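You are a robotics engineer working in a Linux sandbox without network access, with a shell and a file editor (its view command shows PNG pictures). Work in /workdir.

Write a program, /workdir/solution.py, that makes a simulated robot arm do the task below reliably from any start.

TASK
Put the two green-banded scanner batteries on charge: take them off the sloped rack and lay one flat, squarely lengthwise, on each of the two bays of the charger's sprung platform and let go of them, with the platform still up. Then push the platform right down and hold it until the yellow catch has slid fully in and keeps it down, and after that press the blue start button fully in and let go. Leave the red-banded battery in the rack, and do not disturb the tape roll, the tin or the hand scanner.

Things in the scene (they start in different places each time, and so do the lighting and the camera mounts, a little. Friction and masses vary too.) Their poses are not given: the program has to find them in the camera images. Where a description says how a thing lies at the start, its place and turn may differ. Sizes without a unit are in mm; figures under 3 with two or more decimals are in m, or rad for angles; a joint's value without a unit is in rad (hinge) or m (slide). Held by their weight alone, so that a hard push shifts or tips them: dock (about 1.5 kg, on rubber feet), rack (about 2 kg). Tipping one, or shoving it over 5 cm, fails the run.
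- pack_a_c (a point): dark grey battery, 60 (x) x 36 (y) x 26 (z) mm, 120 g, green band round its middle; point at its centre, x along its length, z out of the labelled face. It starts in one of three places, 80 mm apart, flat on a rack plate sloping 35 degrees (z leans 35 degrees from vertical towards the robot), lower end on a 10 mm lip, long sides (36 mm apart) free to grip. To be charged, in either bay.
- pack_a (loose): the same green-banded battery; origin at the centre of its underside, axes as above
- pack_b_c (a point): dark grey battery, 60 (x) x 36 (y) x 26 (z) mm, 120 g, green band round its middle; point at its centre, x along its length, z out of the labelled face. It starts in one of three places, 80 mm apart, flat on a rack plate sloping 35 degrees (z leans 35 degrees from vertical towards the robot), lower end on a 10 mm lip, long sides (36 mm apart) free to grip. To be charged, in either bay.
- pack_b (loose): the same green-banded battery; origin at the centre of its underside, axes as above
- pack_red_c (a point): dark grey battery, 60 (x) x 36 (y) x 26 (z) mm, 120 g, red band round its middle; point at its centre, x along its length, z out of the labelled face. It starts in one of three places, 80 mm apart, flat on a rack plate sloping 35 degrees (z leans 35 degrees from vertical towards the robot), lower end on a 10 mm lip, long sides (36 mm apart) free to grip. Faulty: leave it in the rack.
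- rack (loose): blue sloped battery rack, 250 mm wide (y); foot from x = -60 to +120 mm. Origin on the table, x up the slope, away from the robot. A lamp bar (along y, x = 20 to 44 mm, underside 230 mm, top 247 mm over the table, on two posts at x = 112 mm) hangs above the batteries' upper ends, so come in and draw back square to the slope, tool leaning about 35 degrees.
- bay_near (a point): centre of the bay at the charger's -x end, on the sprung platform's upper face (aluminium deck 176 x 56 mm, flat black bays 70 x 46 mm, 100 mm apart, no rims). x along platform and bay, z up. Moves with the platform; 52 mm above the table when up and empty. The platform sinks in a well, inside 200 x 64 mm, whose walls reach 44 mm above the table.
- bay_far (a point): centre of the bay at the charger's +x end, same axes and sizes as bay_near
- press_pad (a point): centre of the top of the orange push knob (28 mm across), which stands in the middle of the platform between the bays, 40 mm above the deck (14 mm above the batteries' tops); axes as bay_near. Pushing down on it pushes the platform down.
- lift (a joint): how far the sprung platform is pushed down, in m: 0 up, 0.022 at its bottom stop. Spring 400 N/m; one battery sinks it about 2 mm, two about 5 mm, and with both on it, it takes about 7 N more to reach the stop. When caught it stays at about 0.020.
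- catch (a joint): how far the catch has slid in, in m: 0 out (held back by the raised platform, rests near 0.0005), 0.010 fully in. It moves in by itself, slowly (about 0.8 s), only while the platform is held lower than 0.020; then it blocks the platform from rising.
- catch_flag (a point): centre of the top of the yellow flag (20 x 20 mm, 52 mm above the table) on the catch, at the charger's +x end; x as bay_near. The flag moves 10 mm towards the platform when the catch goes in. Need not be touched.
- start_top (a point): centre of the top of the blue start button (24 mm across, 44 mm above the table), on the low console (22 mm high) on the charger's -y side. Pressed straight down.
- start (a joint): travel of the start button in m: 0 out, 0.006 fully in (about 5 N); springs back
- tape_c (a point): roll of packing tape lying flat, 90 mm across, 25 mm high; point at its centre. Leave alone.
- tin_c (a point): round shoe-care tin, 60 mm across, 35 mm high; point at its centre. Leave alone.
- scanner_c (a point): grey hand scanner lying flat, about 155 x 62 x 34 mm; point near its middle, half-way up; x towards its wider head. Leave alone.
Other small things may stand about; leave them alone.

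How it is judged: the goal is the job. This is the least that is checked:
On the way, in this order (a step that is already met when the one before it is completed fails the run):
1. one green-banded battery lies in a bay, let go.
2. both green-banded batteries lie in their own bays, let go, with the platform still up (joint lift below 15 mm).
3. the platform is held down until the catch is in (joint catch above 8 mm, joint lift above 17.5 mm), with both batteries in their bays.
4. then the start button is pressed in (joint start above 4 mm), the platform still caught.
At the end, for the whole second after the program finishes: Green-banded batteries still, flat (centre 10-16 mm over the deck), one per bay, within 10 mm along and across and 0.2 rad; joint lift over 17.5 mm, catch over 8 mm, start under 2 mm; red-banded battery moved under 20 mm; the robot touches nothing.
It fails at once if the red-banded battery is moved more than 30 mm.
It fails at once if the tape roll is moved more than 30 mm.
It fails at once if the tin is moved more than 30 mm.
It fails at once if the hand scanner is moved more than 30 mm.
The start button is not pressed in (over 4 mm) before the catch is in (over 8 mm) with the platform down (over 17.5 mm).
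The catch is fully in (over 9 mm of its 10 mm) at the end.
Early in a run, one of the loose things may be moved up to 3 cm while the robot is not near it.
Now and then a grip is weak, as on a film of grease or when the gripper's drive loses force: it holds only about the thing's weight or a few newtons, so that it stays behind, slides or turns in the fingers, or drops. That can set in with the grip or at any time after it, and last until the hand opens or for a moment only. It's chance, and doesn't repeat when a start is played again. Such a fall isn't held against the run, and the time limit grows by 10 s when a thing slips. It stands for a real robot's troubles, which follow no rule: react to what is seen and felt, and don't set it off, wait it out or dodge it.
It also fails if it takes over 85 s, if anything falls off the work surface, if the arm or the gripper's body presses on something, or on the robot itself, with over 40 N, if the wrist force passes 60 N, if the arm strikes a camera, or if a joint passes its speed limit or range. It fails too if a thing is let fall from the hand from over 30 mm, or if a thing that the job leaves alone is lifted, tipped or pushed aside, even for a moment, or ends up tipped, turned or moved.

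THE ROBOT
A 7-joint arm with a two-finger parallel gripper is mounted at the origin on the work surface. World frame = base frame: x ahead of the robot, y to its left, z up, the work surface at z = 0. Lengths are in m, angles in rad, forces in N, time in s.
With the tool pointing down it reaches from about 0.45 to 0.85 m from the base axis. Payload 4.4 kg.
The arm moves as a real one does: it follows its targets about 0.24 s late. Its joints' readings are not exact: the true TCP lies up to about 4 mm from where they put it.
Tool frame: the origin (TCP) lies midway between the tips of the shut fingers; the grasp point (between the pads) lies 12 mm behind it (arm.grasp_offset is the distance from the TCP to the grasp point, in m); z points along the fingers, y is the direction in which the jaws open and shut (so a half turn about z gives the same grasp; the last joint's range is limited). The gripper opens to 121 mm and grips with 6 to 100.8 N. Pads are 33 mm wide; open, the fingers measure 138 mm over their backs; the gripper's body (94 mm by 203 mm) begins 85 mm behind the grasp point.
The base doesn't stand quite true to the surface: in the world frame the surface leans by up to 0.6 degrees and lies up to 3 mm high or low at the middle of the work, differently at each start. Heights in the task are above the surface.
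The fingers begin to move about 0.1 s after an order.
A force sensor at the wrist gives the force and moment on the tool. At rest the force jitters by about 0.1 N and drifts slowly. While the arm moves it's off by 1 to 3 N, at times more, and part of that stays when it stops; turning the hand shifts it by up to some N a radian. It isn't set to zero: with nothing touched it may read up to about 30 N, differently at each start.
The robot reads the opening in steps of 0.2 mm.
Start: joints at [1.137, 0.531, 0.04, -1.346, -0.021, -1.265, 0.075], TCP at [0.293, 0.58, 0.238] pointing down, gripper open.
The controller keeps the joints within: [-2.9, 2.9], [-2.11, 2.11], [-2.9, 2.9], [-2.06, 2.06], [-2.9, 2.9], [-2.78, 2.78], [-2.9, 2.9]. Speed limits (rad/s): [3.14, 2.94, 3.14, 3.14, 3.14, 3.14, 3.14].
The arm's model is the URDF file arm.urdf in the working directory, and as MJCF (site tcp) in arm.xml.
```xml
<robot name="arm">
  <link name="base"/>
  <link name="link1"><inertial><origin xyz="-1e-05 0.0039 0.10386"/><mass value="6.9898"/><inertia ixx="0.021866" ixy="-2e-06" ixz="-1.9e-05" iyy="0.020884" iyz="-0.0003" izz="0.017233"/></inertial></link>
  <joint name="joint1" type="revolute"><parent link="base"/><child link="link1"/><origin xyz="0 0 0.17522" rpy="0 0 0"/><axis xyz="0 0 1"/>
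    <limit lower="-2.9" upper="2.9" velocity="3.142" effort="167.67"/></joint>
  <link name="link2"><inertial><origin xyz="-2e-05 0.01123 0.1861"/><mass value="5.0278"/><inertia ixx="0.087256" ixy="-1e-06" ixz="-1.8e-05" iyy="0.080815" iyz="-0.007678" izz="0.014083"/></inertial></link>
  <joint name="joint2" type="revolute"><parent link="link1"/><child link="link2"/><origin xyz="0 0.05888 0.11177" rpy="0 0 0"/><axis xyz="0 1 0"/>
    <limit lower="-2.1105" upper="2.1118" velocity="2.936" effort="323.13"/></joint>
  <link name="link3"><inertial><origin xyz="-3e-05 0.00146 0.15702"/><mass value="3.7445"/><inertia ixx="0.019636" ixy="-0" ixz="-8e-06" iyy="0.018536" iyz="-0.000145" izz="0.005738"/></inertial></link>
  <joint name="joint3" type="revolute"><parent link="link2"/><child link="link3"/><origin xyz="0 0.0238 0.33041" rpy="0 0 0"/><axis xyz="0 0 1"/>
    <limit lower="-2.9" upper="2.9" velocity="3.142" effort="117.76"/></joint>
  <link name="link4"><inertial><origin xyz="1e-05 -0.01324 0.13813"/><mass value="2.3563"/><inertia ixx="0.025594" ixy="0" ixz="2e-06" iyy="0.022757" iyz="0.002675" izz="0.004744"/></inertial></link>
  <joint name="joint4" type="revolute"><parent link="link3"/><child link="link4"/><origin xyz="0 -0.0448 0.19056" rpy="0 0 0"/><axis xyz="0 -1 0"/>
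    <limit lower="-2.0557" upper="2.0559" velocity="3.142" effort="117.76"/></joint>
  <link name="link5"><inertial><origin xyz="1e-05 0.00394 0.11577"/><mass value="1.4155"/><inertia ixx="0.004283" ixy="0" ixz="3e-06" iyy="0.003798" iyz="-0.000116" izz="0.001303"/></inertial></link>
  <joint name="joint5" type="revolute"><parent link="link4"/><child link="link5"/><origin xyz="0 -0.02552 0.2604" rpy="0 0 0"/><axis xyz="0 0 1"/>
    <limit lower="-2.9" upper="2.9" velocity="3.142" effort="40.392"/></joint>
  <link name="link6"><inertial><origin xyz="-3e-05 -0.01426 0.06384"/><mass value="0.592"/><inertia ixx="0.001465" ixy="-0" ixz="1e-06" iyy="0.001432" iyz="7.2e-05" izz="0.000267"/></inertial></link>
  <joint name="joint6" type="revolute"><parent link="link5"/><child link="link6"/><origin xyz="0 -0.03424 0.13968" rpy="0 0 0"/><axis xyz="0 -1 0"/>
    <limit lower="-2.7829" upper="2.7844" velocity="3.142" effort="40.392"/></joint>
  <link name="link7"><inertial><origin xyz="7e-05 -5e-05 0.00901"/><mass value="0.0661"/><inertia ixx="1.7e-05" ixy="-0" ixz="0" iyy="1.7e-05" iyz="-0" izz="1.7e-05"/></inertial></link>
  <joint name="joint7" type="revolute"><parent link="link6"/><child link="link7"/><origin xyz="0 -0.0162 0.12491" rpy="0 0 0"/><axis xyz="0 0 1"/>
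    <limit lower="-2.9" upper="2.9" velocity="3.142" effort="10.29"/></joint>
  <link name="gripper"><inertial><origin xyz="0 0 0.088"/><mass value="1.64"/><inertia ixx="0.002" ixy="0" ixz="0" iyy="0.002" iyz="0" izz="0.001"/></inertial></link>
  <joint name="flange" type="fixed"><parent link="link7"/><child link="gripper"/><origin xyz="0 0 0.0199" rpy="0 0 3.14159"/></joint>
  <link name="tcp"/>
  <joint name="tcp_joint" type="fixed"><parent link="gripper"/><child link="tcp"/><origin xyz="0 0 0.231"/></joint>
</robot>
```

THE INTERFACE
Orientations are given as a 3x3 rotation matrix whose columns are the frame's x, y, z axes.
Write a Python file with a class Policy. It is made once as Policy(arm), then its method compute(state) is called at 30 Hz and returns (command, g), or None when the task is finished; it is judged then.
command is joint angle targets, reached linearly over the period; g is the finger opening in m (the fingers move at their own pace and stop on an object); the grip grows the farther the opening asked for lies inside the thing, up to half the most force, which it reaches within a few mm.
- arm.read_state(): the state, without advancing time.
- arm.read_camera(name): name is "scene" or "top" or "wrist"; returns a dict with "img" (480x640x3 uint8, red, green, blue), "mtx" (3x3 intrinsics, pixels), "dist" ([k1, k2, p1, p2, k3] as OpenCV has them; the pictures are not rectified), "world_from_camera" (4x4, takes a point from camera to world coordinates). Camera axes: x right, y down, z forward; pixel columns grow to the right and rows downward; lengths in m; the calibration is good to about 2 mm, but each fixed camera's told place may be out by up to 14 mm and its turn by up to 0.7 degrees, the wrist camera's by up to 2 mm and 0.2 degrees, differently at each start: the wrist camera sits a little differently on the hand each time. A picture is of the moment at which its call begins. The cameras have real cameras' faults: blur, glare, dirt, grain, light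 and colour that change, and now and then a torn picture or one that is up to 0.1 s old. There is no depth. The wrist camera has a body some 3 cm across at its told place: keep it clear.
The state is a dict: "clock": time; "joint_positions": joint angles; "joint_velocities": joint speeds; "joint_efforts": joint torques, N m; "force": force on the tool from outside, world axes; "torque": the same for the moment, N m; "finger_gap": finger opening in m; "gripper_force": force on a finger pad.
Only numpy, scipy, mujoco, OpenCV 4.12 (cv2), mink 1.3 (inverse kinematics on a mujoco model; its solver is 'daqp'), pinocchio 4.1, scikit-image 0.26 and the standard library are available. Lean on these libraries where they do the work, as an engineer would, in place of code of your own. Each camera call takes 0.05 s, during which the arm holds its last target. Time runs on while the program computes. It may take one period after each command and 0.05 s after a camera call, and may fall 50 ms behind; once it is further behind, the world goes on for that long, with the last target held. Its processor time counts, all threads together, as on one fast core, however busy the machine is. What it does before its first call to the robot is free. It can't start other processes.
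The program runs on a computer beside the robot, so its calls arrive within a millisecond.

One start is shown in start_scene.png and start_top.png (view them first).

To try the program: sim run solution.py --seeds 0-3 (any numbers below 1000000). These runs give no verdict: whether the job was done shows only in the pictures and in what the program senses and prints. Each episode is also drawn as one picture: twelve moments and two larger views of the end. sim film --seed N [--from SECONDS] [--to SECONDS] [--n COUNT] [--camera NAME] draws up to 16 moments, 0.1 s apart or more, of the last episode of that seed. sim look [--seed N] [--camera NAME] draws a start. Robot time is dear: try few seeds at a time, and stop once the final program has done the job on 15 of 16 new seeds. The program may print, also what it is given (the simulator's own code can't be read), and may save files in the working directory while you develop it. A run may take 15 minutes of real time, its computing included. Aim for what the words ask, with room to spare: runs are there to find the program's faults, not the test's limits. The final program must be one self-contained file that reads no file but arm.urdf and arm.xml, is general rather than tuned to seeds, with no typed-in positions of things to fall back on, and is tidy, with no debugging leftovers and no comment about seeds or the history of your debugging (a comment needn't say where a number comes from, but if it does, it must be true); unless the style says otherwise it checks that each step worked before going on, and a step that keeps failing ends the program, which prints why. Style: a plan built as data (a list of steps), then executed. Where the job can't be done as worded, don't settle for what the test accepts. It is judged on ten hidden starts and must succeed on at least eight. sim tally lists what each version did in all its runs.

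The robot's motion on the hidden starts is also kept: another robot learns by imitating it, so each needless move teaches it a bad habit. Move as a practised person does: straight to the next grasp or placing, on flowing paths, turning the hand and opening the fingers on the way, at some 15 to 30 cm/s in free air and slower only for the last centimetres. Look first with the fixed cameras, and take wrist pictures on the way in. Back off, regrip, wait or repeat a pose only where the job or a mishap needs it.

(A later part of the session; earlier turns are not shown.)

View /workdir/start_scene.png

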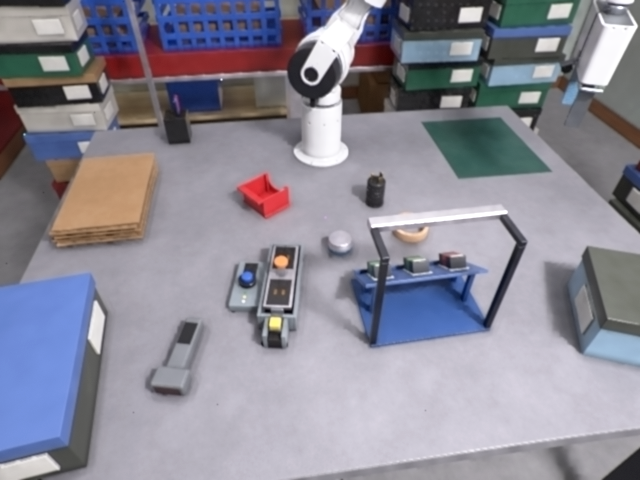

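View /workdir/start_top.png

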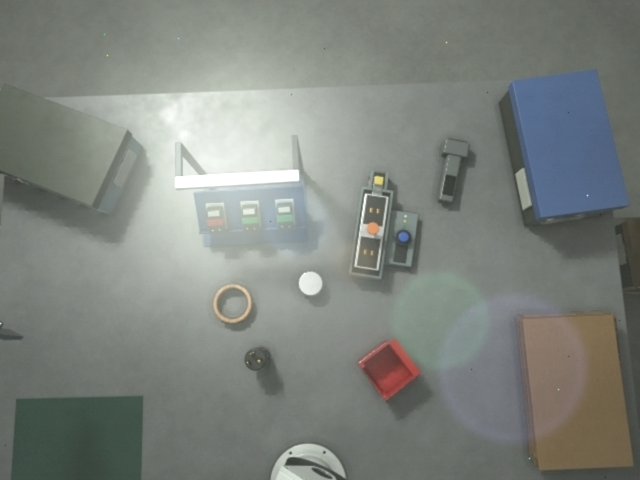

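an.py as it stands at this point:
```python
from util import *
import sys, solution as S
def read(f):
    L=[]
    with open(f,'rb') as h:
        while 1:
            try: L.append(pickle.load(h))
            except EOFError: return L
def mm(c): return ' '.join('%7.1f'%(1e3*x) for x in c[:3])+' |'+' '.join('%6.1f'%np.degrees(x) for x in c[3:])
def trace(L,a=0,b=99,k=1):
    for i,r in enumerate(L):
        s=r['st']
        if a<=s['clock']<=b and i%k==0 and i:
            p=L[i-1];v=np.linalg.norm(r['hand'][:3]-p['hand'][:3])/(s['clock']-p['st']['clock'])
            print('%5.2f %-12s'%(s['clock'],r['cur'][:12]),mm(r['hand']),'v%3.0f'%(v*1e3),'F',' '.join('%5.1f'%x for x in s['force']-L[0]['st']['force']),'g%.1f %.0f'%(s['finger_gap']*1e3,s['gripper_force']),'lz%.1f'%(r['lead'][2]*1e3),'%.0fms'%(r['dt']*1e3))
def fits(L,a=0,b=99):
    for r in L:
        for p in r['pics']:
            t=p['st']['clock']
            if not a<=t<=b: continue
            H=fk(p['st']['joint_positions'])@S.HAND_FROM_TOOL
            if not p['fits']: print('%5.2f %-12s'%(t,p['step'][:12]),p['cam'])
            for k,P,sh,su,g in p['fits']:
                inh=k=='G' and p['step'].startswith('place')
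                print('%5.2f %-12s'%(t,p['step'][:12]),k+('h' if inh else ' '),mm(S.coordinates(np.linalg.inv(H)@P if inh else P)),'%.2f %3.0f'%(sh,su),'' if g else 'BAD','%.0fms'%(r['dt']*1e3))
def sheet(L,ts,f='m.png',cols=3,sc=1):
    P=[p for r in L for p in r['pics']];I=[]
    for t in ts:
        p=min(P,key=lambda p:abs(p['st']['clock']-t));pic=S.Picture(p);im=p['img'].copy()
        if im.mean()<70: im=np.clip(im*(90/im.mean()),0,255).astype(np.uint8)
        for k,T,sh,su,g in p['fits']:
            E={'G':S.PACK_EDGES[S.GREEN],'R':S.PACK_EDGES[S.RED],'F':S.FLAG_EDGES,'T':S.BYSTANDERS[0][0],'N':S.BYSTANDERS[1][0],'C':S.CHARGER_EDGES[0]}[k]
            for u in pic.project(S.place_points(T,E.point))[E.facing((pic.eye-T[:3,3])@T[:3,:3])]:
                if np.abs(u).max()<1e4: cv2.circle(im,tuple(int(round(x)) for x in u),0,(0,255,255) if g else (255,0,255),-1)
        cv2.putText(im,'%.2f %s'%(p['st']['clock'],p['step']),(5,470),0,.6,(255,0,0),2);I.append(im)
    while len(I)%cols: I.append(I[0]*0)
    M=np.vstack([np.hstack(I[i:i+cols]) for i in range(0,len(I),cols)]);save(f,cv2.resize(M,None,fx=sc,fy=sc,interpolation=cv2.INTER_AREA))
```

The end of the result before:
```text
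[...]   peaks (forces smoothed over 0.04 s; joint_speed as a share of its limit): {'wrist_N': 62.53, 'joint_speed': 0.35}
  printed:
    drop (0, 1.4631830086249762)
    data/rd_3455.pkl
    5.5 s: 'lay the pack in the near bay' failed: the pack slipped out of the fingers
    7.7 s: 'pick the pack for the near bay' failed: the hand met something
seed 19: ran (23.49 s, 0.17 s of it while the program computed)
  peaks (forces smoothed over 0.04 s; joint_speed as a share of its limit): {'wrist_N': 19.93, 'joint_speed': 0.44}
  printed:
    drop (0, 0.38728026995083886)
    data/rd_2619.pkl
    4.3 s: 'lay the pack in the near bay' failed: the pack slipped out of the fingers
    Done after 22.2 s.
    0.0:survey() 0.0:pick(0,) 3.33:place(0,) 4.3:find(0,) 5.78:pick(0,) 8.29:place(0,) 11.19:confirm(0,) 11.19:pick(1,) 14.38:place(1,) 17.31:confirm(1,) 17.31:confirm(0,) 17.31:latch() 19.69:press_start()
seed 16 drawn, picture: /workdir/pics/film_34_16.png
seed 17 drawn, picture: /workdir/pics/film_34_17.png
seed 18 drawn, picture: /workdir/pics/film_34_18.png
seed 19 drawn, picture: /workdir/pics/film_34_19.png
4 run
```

```bash
cd /workdir; sed -i 's/except EOFError: return L/except Exception: return L/' an.py; python -c "
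from an import *
L=read('data/rd_3455.pkl');fits(L,5.3,22);trace(L,7,14,2);sheet(L,[5.2,6.0,7.3],'m1.png')
print()
L=read('data/rd_2076.pkl');fits(L,10.8,25);sheet(L,[11,13.3,15.5,17.7,18.6,22],'m2.png')
print([(r['st']['clock'],r['cur']) for r,p in zip(L[1:],L) if r['cur']!=p['cur']])
L=read('data/rd_8123.pkl');trace(L,7.4,8.4);sheet(L,[5.4,8.7,10.1],'m3.png');fits(L,4.5,4.95)
cv2.imwrite('m.png',cv2.resize(np.vstack([cv2.imread(f'm{i}.png') for i in (1,2,3)]),None,fx=.85,fy=.85))
" | grep -v BAD
```

View /workdir/m.png

```text
 5.43 place(0,)    C    474.8  -158.8     1.9 | -12.3    0.1   -0.0 0.83  76  112ms
 6.08 find(0,)     G    453.4   -93.4    14.4 | -13.5    0.1    0.0 0.65  40  1425ms
 6.08 find(0,)     G    454.1   -90.9    14.4 | 165.9   -0.1  179.9 0.61  17  1425ms
 6.08 find(0,)     G    454.1   -90.9    14.4 | -14.1    0.1 -179.9 0.61  17  1425ms
 6.08 find(0,)     G    450.7   -87.8     7.5 |  -8.6   -7.4   18.4 0.75  46  1425ms
 6.08 find(0,)     G    454.4   -92.8    14.7 | -12.6    2.0    6.5 0.73  45  1425ms
 6.08 find(0,)     G    456.4   -97.7    20.3 | 167.0   -9.0  177.0 0.84  23  1425ms
 6.08 find(0,)     G    456.4   -97.7    20.4 | -13.0    9.0 -177.0 0.84  23  1425ms
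 6.08 find(0,)     G    452.8   -94.7    13.1 | -10.1   -0.6   -2.2 0.83  55  1425ms
 6.08 find(0,)     G    449.0   -86.0     7.2 |  -6.4  -15.2   25.0 0.70  43  1425ms
 6.08 find(0,)     G    454.3   -95.8    16.2 | -10.9    2.6   -2.0 0.88  55  1425ms
 6.08 find(0,)     G    450.5   -93.3     9.6 |  -8.9   -7.0   -1.7 0.79  52  1425ms
 6.08 find(0,)     G    453.3   -94.8    14.7 | -10.3    0.0   -0.2 0.89  55  1425ms
 6.08 find(0,)     G    453.0   -95.3    14.5 | 169.4   -0.1 -179.9 0.77  21  1425ms
 6.08 find(0,)     G    453.0   -95.3    14.5 | -10.6    0.1  179.9 0.77  21  1425ms
 6.08 find(0,)     G    453.3   -94.8    14.6 | -10.4    0.1   -0.2 0.89  55  1425ms
 6.08 find(0,)     N    456.9    -4.8     1.4 |   0.0   -0.0    0.0 0.56  19  1425ms
 6.08 find(0,)     N    455.1     7.9     1.4 |   0.0    0.0    0.0 0.56  16  1425ms
 6.54 pick(0,)     G    453.3   -94.8    14.2 | -10.3    0.1   -0.9 0.90  55  36ms
 6.76 pick(0,)     G    453.1   -94.7    13.6 | -10.1    0.2   -1.5 0.88  55  33ms
 6.94 pick(0,)     G    454.0   -94.7    13.8 |  -9.6    0.3   -1.4 0.89  56  34ms
 7.16 pick(0,)     G    454.5   -95.7    14.9 | -10.1    0.1   -1.2 0.91  57  36ms
 7.34 pick(0,)     G    454.4   -95.7    13.8 | -10.3    0.4   -1.2 0.89  56  32ms
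 7.56 pick(0,)     G    454.4   -95.5    14.3 | -10.4    0.4   -1.1 0.84  53  34ms
 7.03 pick(0,)       430.6  -117.2   113.1 | -11.1   -1.5   -0.3 v197 F  -0.5   0.2  -0.5 g44.0 0 lz67.9 1ms
 7.09 pick(0,)       438.6  -108.4   106.8 | -10.7   -0.9   -0.6 v196 F   0.2   0.3  -0.1 g44.0 0 lz58.6 1ms
 7.16 pick(0,)       445.6  -101.1    99.2 | -10.3   -0.4   -0.8 v186 F   1.1   2.3   0.5 g44.0 0 lz53.8 36ms
 7.28 pick(0,)       451.8   -93.8    84.2 | -10.0    0.0   -1.2 v133 F   0.5   1.3   0.2 g44.0 0 lz49.8 4ms
 7.34 pick(0,)       453.0   -92.5    76.1 |  -9.9    0.1   -1.2 v125 F   1.8   0.1  -0.5 g44.0 0 lz42.8 32ms
 7.46 pick(0,)       453.6   -92.0    62.6 |  -9.9    0.1   -1.3 v103 F   1.2   1.1   0.1 g44.0 0 lz38.8 1ms
 7.53 pick(0,)       453.7   -92.4    57.0 |  -9.9    0.1   -1.3 v 77 F   0.8   0.1   0.2 g44.0 0 lz34.8 3ms
 7.64 pick(0,)       454.2   -93.1    49.8 | -10.0    0.2   -1.3 v 59 F   1.3   0.6   0.2 g44.0 0 lz27.8 1ms
 7.71 pick(0,)       454.3   -93.4    46.3 | -10.0    0.2   -1.3 v 53 F   0.8   1.0   0.3 g44.0 0 lz23.8 1ms

11.07 find(1,)     G    603.8  -116.3    20.9 | -46.0    4.7   11.6 0.81  30  517ms
11.07 find(1,)     G    599.0  -115.7    16.0 | -45.3    0.9   -2.6 0.95  35  517ms
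11.07 find(1,)     G    603.2  -115.9    18.9 | -45.8    5.2   10.4 0.82  31  517ms
11.07 find(1,)     G    602.1  -118.4    22.1 | -45.7    4.9    0.7 0.91  34  517ms
11.07 find(1,)     G    593.0  -109.8     9.9 | -44.3  -18.4   -4.4 0.85  31  517ms
11.07 find(1,)     G    598.3  -114.1    12.5 | -45.4   -0.0   -0.0 0.96  36  517ms
11.07 find(1,)     G    598.3  -114.0    12.5 | -45.3   -0.0   -0.0 0.95  36  517ms
11.07 find(1,)     G    598.0  -113.9    12.3 | 134.4   -0.1 -180.0 0.92  14  517ms
12.16 find(1,)     G    601.5  -113.1    12.1 | -45.3    0.1   -0.1 0.94  59  482ms
12.16 find(1,)     G    601.5  -113.5    12.1 | 134.6   -0.0  179.9 0.84  24  482ms
12.16 find(1,)     G    601.5  -113.5    12.1 | -45.4    0.0 -179.9 0.84  24  482ms
12.16 find(1,)     G    601.5  -113.5    12.1 | 134.9   -0.0  179.9 0.84  24  482ms
12.35 pick(1,)     G    601.7  -113.1    11.6 | -45.3    0.3   -0.3 0.94  59  32ms
12.57 pick(1,)     G    601.8  -112.9    11.1 | -45.0    0.5   -0.1 0.94  59  34ms
12.78 pick(1,)     G    601.2  -113.2    11.1 | -45.0    0.5    0.3 0.99  62  36ms
12.97 pick(1,)     G    600.5  -113.7    12.0 | -45.0    0.5   -0.1 0.98  59  34ms
13.18 pick(1,)     G    599.9  -114.5    12.1 | -45.0    0.5   -0.3 0.97  61  36ms
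13.37 pick(1,)     G    599.3  -115.4    11.8 | -45.0    0.5   -1.4 0.93  58  34ms
13.58 pick(1,)     G    599.3  -115.6    12.3 | -45.1    0.4   -0.3 0.89  56  34ms
13.77 pick(1,)     G    599.1  -116.2    12.2 | -45.0    0.4   -0.2 0.94  59  36ms
13.98 pick(1,)     G    598.9  -116.3    11.7 | -44.9    0.4   -0.4 0.93  58  35ms
14.17 pick(1,)     G    598.6  -116.5    11.2 | -44.9    0.4   -0.8 0.91  57  37ms
14.38 pick(1,)     G    598.8  -116.3    11.5 | -44.9    0.3   -0.5 0.90  63  40ms
15.40 place(1,)    Gh    -0.0     1.7     5.3 | -89.5   -0.1   -0.1 0.88  52  264ms
15.40 place(1,)    Gh    -4.1     1.7     4.7 | -89.3   -0.1  -16.2 0.84  42  264ms
15.40 place(1,)    Gh     0.5     1.7     4.6 | -89.4   -0.0    3.8 0.84  53  264ms
15.62 place(1,)    Gh     0.8     1.7     1.8 | -89.3   -0.0   -0.7 0.86  58  66ms
15.62 place(1,)    Gh    -3.7     1.7    -0.3 | -89.1   -0.1  -16.3 0.77  44  66ms
15.62 place(1,)    Gh     0.2     1.7    -0.5 | -89.1   -0.0    1.3 0.87  58  66ms
15.62 place(1,)    C    568.0  -203.3    -0.6 |  -9.6   -0.1   -0.0 0.89  19  66ms
15.83 place(1,)    Gh    -0.4     1.8     4.2 | -89.3   -0.1    0.4 0.89  55  40ms
15.83 place(1,)    C    567.6  -204.6    -0.7 |  -8.9   -0.1   -0.0 0.85  35  40ms
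16.02 place(1,)    Gh    -0.2     1.7     4.4 | -89.4   -0.1    0.6 0.90  56  42ms
16.02 place(1,)    C    566.7  -204.6    -1.2 |  -9.3   -0.1   -0.0 0.84  47  42ms
16.23 place(1,)    Gh    -0.3     1.7     4.6 | -89.5   -0.1    0.5 0.89  54  39ms
16.23 place(1,)    C    566.5  -203.7    -1.2 |  -9.7   -0.1   -0.0 0.95  77  39ms
16.42 place(1,)    Gh    -0.2     1.7     4.9 | -89.4   -0.1    0.3 0.90  54  43ms
16.42 place(1,)    C    566.9  -203.4    -0.7 |  -9.6   -0.1   -0.1 0.98  73  43ms
16.63 place(1,)    Gh    -0.3     1.7     4.6 | -89.4   -0.1    0.5 0.87  52  68ms
16.63 place(1,)    Gh    -4.5     1.7     4.5 | -89.3   -0.2  -17.7 0.87  44  68ms
16.63 place(1,)    Gh    -0.1     1.8     4.2 | -89.3   -0.1    2.2 0.86  54  68ms
16.63 place(1,)    C    566.9  -203.4    -0.7 |  -9.4   -0.1   -0.0 0.87  53  68ms
16.82 place(1,)    Gh    -0.3     1.7     4.3 | -89.4   -0.2    1.0 0.88  53  67ms
16.82 place(1,)    Gh    -4.4     1.7     4.1 | -89.2   -0.2  -16.2 0.84  43  67ms
16.82 place(1,)    Gh    -0.4     1.7     3.8 | -89.4   -0.2    2.1 0.87  54  67ms
16.82 place(1,)    C    566.6  -203.4    -0.7 |  -9.3   -0.1   -0.0 0.87  31  67ms
17.03 place(1,)    Gh    -1.8     1.6    11.1 | -89.1   -0.2    0.4 0.85  43  63ms
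17.03 place(1,)    Gh    -5.5     1.5    13.7 | -89.2   -0.2  -16.8 0.82  30  63ms
17.03 place(1,)    Gh     2.9     1.6    13.1 | -89.3   -0.3   13.3 0.65  34  63ms
17.03 place(1,)    C    567.0  -203.3    -0.6 |  -9.4   -0.1   -0.0 0.97  23  63ms
17.72 place(1,)    Gh    -0.7     1.6     3.9 | -89.6   -0.1    0.7 0.82  55  34ms
17.93 place(1,)    Gh    -0.3     1.5     5.0 | -89.9   -0.0    0.2 0.81  56  31ms
18.68 find(1,)     G    629.1  -214.0    60.8 |-100.0    0.0   -0.2 0.87  54  457ms
18.68 find(1,)     G    628.7  -213.7    66.4 |  81.6    0.5  -89.9 0.58  20  457ms
18.68 find(1,)     G    628.8  -213.7    66.4 | -98.5   -0.5   89.9 0.57  20  457ms
18.87 pick(1,)     G    628.7  -213.9    59.8 | -99.9   -0.0   -0.4 0.86  54  32ms
19.08 pick(1,)     G    628.6  -213.8    59.3 | -99.9   -0.1   -0.6 0.86  54  35ms
19.27 pick(1,)     G    628.8  -213.5    59.1 | -99.8   -0.1   -0.6 0.88  47  34ms
19.48 pick(1,)     G    629.3  -213.3    58.6 | -99.7   -0.0   -0.4 0.87  49  37ms
19.67 pick(1,)     G    629.7  -213.2    58.4 | -99.8   -0.0   -0.6 0.88  50  34ms
19.88 pick(1,)     G    630.2  -213.1    58.1 | -99.8    0.1   -0.8 0.85  52  44ms
20.07 pick(1,)     G    630.6  -213.2    57.9 | -99.7    0.1   -0.9 0.87  54  36ms
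20.28 pick(1,)     G    631.3  -213.4    58.2 | -99.7    0.2   -0.7 0.88  55  36ms
20.47 pick(1,)     G    631.7  -213.7    58.1 | -99.7    0.2   -0.7 0.88  55  32ms
20.68 pick(1,)     G    632.0  -214.0    58.0 | -99.7    0.2   -0.7 0.89  56  34ms
20.87 pick(1,)     G    632.4  -214.5    58.5 | -99.8    0.3   -1.0 0.90  56  31ms
21.08 pick(1,)     G    632.4  -214.5    59.0 | -99.9    0.3   -0.8 0.90  56  33ms
21.27 pick(1,)     G    632.5  -214.4    59.2 | -99.8    0.3   -1.1 0.88  55  34ms
21.48 pick(1,)     G    632.5  -214.2    59.0 | -99.7    0.3   -1.2 0.88  55  38ms
22.60 place(1,)    Gh    -0.7     1.5     3.9 |   0.4   -0.3   -0.0 0.88  33  41ms
22.60 place(1,)    C    570.2  -204.1    -0.5 |  -9.4   -0.1   -0.0 0.78  54  41ms
22.82 place(1,)    Gh    -0.1     1.6     4.8 |   0.5    0.8    0.0 0.84  31  74ms
22.82 place(1,)    Gh     3.1     1.1    10.2 |   0.5    5.5    0.0 0.88  33  74ms
22.82 place(1,)    Gh    -4.4     1.9     8.4 |   0.5  -17.8    0.0 0.79  30  74ms
22.82 place(1,)    C    570.0  -204.3    -0.5 |  -9.4   -0.1   -0.0 0.84  62  74ms
23.03 place(1,)    Gh    -0.2     1.6     4.6 |   0.5    0.7    0.0 0.86  32  73ms
23.03 place(1,)    Gh     3.3     1.1    10.5 |   0.5    5.7    0.1 0.83  31  73ms
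23.03 place(1,)    Gh    -4.5     1.7     8.0 |   0.4  -17.6    0.0 0.76  28  73ms
23.03 place(1,)    C    569.9  -204.4    -0.6 |  -9.3   -0.1   -0.0 0.84  63  73ms
23.22 place(1,)    Gh    -0.4     1.6     4.4 |   0.5    0.4    0.0 0.86  32  71ms
23.22 place(1,)    Gh     2.5     1.2     9.0 |   0.5    4.6    0.0 0.84  32  71ms
23.22 place(1,)    Gh    -4.7     1.8     7.8 |   0.5  -18.5    0.0 0.77  29  71ms
23.22 place(1,)    C    569.9  -204.6    -0.6 |  -9.2   -0.1   -0.0 0.84  64  71ms
[(4.0, 'place(0,)'), (6.7333, 'pick(1,)'), (9.55, 'place(1,)'), (10.5333, 'find(1,)'), (12.1583, 'pick(1,)'), (15.4, 'place(1,)'), (18.1167, 'confirm(1,)'), (18.15, 'find(1,)'), (18.6833, 'pick(1,)'), (22.5667, 'place(1,)')]
 7.42 pick(0,)       557.2    12.7    15.9 |  29.9   -0.2    0.6 v 49 F   0.7   0.5  -0.3 g48.0 0 lz11.7 1ms
 7.45 pick(0,)       557.1    12.7    14.6 |  29.9   -0.2    0.7 v 42 F   0.6   0.4  -0.5 g48.0 0 lz11.7 2ms
 7.48 pick(0,)       557.0    12.6    13.5 |  29.9   -0.3    0.7 v 32 F   0.8   0.3  -0.4 g48.0 0 lz11.7 1ms
 7.52 pick(0,)       556.9    12.6    12.7 |  29.9   -0.3    0.7 v 22 F   0.5   0.2  -0.2 g48.0 0 lz11.7 2ms
 7.55 pick(0,)       556.9    12.6    12.2 |  29.9   -0.3    0.7 v 15 F   0.3   0.3  -0.5 g48.0 0 lz11.7 2ms
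 7.58 pick(0,)       556.9    12.6    12.0 |  29.9   -0.3    0.7 v  7 F   0.4  -0.0  -0.2 g46.0 0 lz11.7 1ms
 7.62 pick(0,)       557.0    12.6    11.9 |  29.9   -0.3    0.7 v  4 F   0.2   0.0   0.0 g42.4 0 lz11.7 2ms
 7.65 pick(0,)       557.0    12.7    11.9 |  29.9   -0.3    0.7 v  2 F   0.3   0.2   0.3 g37.7 0 lz11.7 0ms
 7.68 pick(0,)       557.1    12.7    11.9 |  29.9   -0.3    0.7 v  1 F   0.2  -0.3   1.4 g35.7 50 lz16.4 1ms
 7.72 pick(0,)       557.1    12.7    11.9 |  29.9   -0.3    0.7 v  1 F   0.0  -0.1   2.0 g35.7 50 lz21.1 1ms
 7.75 pick(0,)       557.1    12.7    11.9 |  29.9   -0.3    0.7 v  1 F  -0.2  -0.3   2.4 g35.7 50 lz25.7 1ms
 7.78 pick(0,)       557.1    12.7    11.9 |  29.9   -0.3    0.7 v  1 F  -0.1  -0.4   2.2 g35.7 50 lz30.4 0ms
 7.82 pick(0,)       557.1    12.7    11.9 |  29.9   -0.3    0.7 v  1 F  -0.1  -0.4   2.2 g35.7 50 lz35.1 1ms
 7.85 pick(0,)       557.1    12.7    11.9 |  29.9   -0.3    0.7 v  1 F  -0.1  -0.5   2.2 g35.7 50 lz39.7 1ms
 7.88 pick(0,)       557.1    12.7    12.0 |  29.8   -0.2    0.7 v  3 F   0.6  -0.2  -0.9 g35.9 21 lz44.4 1ms
 7.92 pick(0,)       557.1    12.6    12.3 |  29.8   -0.2    0.7 v 10 F   0.3   0.6  -2.1 g35.9 11 lz49.1 1ms
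 7.95 pick(0,)       557.0    12.3    13.1 |  29.8   -0.3    0.7 v 27 F   0.3   0.7  -1.9 g36.0 9 lz53.7 2ms
 7.98 pick(0,)       556.8    12.0    14.6 |  29.8   -0.3    0.7 v 46 F   0.2   0.3  -2.2 g35.9 9 lz58.4 1ms
 8.02 pick(0,)       556.6    11.8    16.9 |  29.7   -0.4    0.7 v 68 F   0.7  -0.9  -2.2 g35.9 9 lz63.1 2ms
 8.05 pick(0,)       556.6    11.7    19.8 |  29.7   -0.4    0.7 v 88 F   0.7  -0.1  -1.4 g35.9 9 lz66.7 3ms
 8.08 place(0,)      556.7    11.6    23.4 |  29.7   -0.4    0.7 v109 F   0.4   0.2  -1.9 g35.9 9 lz73.4 159ms
 8.17 place(0,)      557.4    11.8    34.4 |  29.8   -0.3    0.7 v132 F   0.8  -0.6  -0.6 g29.3 0 lz65.7 2ms
 8.20 find(0,)       557.9    12.1    38.8 |  29.8   -0.2    0.7 v134 F   0.3  -0.2   0.6 g27.6 0 lz65.7 2ms
 8.23 find(0,)       558.1    12.2    43.1 |  29.8   -0.2    0.7 v129 F   0.7  -0.1  -0.6 g26.8 0 lz65.7 0ms
 8.27 find(0,)       558.2    12.2    47.3 |  29.8   -0.1    0.7 v126 F   0.3   0.2   0.7 g26.3 0 lz65.7 1ms
 8.30 find(0,)       558.3    12.0    51.3 |  29.8   -0.1    0.7 v120 F   0.5  -0.3   1.2 g26.2 0 lz65.7 1ms
 8.33 find(0,)       558.3    11.8    54.7 |  29.7   -0.1    0.7 v103 F  -0.1  -0.0   0.4 g28.0 0 lz65.7 1ms
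 8.37 find(0,)       558.3    11.6    57.5 |  29.7   -0.1    0.7 v 85 F   0.8  -0.4   0.7 g31.7 0 lz65.7 1ms
 8.40 find(0,)       558.3    11.5    59.7 |  29.7   -0.0    0.7 v 66 F   0.8  -0.2  -0.3 g36.3 0 lz65.7 3ms
 4.70 place(0,)    Gh     5.5    -2.3    -5.0 |   0.2   27.5   -0.1 0.61  36  171ms
```

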